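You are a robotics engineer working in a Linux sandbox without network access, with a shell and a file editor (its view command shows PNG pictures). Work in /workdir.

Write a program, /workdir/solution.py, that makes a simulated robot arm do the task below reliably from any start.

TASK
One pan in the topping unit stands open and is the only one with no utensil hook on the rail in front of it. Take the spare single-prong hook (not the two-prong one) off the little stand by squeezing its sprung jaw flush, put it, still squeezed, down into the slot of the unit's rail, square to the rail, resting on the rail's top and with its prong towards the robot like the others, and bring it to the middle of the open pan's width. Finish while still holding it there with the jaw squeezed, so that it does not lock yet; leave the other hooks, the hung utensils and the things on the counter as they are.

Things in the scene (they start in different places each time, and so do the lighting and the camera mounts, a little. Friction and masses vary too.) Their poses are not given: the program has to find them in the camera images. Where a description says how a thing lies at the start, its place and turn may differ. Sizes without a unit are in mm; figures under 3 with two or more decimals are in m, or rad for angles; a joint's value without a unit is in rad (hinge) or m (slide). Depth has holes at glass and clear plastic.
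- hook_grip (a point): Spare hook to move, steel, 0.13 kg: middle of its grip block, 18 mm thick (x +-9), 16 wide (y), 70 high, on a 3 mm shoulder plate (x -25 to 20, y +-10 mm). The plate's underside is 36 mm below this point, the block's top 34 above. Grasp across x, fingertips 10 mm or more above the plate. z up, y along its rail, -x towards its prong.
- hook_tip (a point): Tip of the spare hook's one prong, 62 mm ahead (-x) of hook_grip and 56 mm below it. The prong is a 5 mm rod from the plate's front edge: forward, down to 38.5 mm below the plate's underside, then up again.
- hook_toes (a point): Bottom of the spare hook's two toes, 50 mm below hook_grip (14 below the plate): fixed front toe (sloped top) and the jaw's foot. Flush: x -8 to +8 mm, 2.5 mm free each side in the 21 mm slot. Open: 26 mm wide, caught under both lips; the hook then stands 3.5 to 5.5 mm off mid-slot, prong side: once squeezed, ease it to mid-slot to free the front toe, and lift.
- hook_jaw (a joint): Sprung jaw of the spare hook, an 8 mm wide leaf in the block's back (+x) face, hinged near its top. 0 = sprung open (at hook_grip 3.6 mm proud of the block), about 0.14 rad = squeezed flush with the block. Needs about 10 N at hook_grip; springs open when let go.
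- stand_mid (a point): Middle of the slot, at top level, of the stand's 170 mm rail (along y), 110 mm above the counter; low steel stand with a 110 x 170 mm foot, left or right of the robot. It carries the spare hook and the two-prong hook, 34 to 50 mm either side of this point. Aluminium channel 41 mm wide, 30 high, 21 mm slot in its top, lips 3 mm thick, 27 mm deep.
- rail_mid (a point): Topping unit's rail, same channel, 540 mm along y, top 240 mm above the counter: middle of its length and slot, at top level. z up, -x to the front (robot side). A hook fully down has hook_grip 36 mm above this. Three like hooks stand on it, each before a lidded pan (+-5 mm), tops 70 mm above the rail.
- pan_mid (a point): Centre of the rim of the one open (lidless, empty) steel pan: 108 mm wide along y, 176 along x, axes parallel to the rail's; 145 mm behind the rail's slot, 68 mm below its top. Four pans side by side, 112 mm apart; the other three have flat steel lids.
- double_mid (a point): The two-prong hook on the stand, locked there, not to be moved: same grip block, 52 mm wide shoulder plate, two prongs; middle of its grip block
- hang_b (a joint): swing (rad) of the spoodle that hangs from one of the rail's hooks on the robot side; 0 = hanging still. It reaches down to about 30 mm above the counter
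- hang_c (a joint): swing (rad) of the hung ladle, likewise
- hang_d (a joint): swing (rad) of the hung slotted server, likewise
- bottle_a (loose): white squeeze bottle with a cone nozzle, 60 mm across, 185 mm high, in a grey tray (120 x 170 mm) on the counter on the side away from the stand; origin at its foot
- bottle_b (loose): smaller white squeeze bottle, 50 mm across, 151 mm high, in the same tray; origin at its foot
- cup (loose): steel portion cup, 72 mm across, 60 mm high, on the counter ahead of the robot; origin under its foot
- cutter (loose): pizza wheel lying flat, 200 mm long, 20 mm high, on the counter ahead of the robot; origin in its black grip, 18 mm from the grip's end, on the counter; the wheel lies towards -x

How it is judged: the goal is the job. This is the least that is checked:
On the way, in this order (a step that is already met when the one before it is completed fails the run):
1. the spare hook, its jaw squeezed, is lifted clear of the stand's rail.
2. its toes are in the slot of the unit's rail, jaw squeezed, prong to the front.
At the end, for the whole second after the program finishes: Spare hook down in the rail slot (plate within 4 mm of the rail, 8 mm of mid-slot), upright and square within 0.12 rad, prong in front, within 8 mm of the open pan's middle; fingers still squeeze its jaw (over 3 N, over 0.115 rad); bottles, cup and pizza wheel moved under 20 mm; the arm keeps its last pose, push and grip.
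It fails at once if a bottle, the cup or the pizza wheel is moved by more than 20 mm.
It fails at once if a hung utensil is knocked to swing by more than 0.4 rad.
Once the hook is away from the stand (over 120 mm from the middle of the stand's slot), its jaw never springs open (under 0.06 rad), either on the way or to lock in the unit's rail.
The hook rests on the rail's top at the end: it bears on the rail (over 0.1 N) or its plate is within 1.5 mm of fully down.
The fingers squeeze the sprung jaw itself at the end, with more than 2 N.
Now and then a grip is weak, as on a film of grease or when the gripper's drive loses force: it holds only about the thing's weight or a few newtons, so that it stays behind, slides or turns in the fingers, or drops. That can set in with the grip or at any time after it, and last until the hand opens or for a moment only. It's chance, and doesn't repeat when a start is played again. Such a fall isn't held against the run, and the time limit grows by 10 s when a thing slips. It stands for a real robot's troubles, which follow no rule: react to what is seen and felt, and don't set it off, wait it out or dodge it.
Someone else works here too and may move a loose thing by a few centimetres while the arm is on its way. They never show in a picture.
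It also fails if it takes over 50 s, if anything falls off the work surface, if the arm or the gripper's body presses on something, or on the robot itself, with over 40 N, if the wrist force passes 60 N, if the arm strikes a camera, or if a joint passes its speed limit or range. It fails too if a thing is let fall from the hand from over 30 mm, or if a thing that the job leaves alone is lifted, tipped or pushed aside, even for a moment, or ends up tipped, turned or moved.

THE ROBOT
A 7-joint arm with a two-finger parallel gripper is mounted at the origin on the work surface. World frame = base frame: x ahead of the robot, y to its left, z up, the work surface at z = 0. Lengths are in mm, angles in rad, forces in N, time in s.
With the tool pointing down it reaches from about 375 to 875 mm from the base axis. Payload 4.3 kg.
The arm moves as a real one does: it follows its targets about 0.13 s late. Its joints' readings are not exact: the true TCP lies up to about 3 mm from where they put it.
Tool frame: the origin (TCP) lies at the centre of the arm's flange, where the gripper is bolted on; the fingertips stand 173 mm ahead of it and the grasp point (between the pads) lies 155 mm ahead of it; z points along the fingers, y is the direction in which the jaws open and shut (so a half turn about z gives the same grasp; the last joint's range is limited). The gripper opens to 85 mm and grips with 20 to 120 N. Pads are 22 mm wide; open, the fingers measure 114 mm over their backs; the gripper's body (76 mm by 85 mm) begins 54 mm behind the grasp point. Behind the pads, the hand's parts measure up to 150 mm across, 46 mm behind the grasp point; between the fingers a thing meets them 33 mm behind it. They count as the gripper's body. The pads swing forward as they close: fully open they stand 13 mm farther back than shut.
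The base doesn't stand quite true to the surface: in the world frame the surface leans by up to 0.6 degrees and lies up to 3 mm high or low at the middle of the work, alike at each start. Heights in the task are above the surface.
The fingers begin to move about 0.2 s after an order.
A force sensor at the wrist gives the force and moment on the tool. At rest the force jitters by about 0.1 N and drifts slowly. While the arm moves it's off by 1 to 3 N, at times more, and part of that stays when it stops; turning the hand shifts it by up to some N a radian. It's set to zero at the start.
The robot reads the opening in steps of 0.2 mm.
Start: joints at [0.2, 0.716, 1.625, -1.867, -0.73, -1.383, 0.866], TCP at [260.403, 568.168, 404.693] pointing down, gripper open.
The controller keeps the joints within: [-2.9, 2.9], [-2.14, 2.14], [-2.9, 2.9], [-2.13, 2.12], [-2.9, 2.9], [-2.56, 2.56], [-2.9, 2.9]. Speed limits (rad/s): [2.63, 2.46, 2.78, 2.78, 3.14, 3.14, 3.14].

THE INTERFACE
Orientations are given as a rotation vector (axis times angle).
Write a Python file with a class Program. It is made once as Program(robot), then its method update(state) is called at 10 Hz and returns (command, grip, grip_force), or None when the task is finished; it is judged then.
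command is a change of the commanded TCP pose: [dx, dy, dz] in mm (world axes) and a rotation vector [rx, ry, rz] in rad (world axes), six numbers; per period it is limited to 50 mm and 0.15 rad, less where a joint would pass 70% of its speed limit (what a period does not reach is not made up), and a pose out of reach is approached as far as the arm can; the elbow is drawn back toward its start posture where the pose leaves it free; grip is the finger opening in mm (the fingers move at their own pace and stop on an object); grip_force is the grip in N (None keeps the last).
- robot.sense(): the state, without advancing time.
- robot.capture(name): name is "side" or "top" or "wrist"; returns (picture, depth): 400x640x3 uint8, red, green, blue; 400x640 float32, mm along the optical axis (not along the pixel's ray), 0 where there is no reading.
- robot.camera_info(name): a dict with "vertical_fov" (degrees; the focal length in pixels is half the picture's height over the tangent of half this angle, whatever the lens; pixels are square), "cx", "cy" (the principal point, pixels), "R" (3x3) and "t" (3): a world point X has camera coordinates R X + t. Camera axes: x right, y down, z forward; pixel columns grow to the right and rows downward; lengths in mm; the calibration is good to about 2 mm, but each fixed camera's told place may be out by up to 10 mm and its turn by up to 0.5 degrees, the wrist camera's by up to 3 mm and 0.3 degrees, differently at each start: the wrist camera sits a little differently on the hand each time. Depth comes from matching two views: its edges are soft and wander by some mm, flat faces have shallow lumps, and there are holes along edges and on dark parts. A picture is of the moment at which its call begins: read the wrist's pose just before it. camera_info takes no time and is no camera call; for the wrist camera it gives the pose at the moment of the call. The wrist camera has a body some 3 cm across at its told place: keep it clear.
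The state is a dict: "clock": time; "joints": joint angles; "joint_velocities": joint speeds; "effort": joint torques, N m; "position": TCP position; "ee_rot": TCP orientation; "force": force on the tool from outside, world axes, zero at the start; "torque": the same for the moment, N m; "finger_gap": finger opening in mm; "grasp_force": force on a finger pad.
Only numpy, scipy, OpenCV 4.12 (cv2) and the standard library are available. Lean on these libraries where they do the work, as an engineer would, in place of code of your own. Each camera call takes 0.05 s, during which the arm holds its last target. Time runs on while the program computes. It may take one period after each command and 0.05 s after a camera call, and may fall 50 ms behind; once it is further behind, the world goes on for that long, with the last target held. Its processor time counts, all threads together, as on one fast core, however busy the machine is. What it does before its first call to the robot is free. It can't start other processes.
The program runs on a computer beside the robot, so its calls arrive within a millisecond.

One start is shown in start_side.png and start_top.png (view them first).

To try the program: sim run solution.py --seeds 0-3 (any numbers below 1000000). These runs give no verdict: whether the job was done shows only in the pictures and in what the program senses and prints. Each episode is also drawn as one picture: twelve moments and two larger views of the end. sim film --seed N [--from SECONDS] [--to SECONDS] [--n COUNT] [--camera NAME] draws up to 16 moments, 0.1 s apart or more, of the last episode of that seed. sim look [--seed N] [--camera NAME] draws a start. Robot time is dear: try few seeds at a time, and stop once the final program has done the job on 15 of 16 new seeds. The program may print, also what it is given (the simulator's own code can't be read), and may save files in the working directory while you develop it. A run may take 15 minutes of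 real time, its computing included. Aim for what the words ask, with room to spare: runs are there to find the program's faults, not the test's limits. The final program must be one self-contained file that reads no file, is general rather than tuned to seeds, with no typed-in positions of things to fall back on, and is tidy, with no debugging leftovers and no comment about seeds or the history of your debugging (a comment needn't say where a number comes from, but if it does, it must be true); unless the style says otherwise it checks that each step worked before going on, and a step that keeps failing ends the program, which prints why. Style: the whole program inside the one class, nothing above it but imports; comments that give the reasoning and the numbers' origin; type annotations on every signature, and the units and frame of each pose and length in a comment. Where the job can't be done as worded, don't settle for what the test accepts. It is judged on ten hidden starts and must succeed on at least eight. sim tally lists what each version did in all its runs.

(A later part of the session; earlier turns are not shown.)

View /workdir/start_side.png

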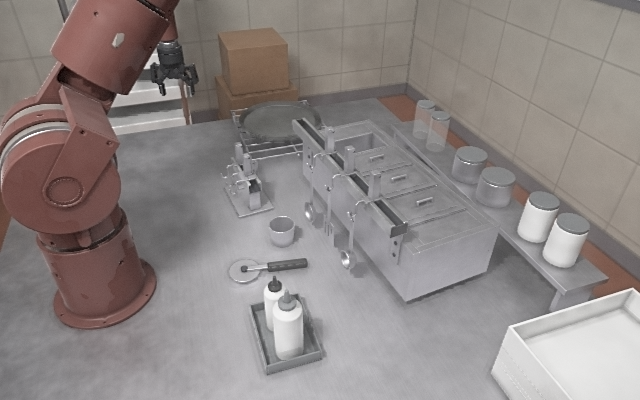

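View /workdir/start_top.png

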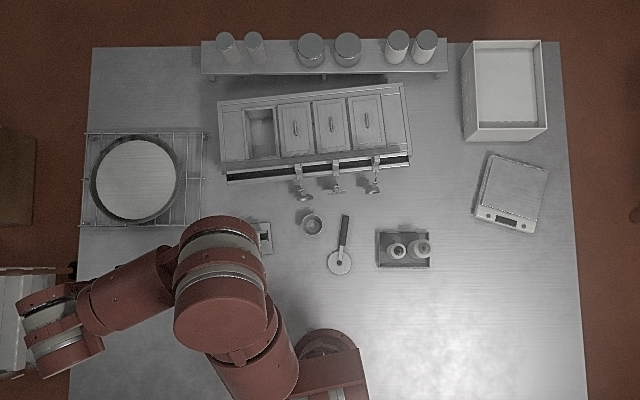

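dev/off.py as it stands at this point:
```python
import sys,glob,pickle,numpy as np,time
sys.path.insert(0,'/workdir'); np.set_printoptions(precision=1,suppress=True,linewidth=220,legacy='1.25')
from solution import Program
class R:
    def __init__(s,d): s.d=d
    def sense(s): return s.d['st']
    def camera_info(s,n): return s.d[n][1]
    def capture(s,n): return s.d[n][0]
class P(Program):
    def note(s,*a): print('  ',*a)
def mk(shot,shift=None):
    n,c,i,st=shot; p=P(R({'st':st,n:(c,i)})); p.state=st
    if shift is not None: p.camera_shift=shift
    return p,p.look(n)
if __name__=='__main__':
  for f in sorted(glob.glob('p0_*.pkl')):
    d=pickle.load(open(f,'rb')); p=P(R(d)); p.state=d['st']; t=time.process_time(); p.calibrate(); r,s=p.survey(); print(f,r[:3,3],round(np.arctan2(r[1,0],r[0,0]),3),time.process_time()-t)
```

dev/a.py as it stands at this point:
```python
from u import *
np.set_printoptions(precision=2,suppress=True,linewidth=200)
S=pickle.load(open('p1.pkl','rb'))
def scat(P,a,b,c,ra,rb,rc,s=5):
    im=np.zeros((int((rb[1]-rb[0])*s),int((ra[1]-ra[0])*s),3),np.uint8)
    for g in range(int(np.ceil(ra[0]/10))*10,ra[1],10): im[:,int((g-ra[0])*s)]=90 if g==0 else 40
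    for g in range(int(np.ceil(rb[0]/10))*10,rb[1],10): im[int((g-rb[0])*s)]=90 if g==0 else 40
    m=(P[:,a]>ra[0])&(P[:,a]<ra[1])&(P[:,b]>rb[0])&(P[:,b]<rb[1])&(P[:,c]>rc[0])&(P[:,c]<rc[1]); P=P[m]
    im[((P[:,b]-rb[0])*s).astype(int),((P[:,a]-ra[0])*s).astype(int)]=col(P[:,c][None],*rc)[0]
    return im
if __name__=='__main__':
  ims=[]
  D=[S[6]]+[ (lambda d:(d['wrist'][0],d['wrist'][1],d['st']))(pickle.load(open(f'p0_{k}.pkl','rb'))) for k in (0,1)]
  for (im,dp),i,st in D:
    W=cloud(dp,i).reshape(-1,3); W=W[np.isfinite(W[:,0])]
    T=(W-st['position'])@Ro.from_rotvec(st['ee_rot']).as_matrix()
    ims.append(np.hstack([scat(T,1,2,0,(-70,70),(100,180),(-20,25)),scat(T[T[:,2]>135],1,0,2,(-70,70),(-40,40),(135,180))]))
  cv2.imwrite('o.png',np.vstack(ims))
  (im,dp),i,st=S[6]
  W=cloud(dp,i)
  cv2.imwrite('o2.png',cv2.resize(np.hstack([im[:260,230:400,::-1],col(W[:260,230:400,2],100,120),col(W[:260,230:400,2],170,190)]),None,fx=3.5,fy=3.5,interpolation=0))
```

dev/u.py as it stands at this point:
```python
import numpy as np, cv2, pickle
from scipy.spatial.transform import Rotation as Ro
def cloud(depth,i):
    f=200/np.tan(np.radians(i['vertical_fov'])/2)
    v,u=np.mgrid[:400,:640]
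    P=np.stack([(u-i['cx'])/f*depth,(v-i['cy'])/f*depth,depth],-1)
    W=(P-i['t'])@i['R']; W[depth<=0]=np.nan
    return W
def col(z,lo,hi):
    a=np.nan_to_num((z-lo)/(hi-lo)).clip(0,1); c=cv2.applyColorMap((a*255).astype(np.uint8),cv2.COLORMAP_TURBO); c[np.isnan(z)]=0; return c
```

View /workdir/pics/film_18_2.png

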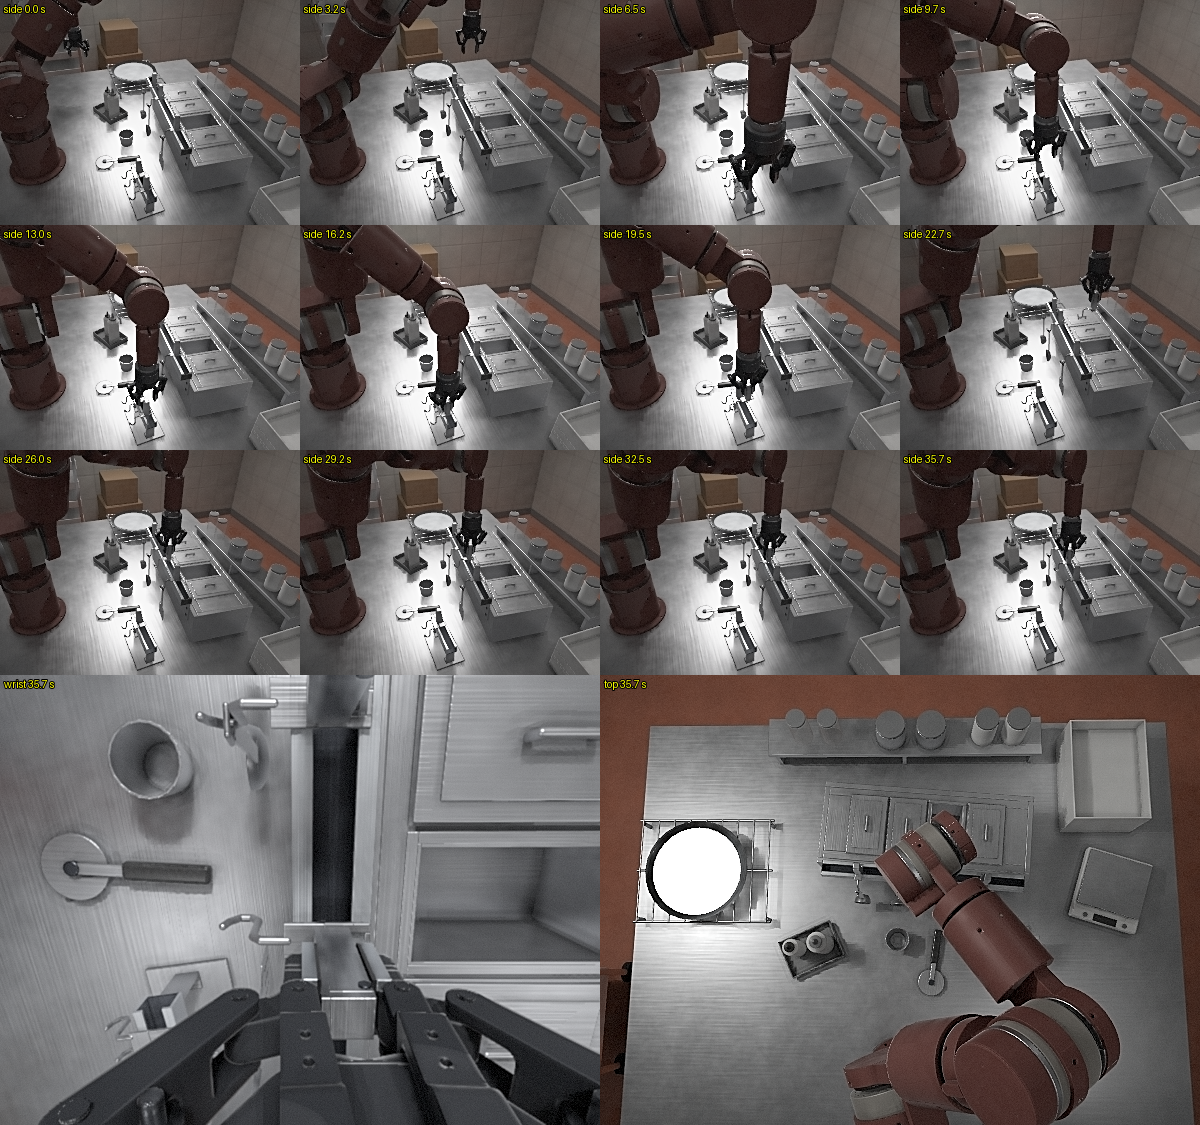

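```bash
cd /workdir/dev; cat > d.py <<'E'
from off import *
from a import scat
import cv2
d=pickle.load(open(f'runs/{sys.argv[1]}.pkl','rb')); rows=[]
for k in map(int,sys.argv[2:]):
    p,v=mk(d['shots'][k],d['shift']); T=p.local(v['tool'],v['points']); print(k,d['shots'][k][3]['clock'])
    im=cv2.resize(d['shots'][k][1][0][140:400,200:460,::-1],(650,650))
    rows.append(np.hstack([im,scat(T,1,2,0,(-75,40),(120,250),(-15,15)),scat(T,0,2,1,(-40,40),(120,250),(-7,7))]))
cv2.imwrite('o.png',np.vstack(rows))
E
cat > a.py <<'E'
from u import *
def scat(P,a,b,c,ra,rb,rc,s=5):
    im=np.zeros((int((rb[1]-rb[0])*s),int((ra[1]-ra[0])*s),3),np.uint8)
    for g in range(int(np.ceil(ra[0]/10))*10,ra[1],10): im[:,int((g-ra[0])*s)]=90 if g%50==0 else 40
    for g in range(int(np.ceil(rb[0]/10))*10,rb[1],10): im[int((g-rb[0])*s)]=90 if g%50==0 else 40
    m=(P[:,a]>ra[0])&(P[:,a]<ra[1])&(P[:,b]>rb[0])&(P[:,b]<rb[1])&(P[:,c]>rc[0])&(P[:,c]<rc[1]); P=P[m]
    im[((P[:,b]-rb[0])*s).astype(int),((P[:,a]-ra[0])*s).astype(int)]=col(P[:,c][None],*rc)[0]
    return cv2.dilate(im,np.ones((2,2)))
E
python3 d.py 502431 7 11
```

View /workdir/dev/o.png

```text
7 18.85
11 34.35
```

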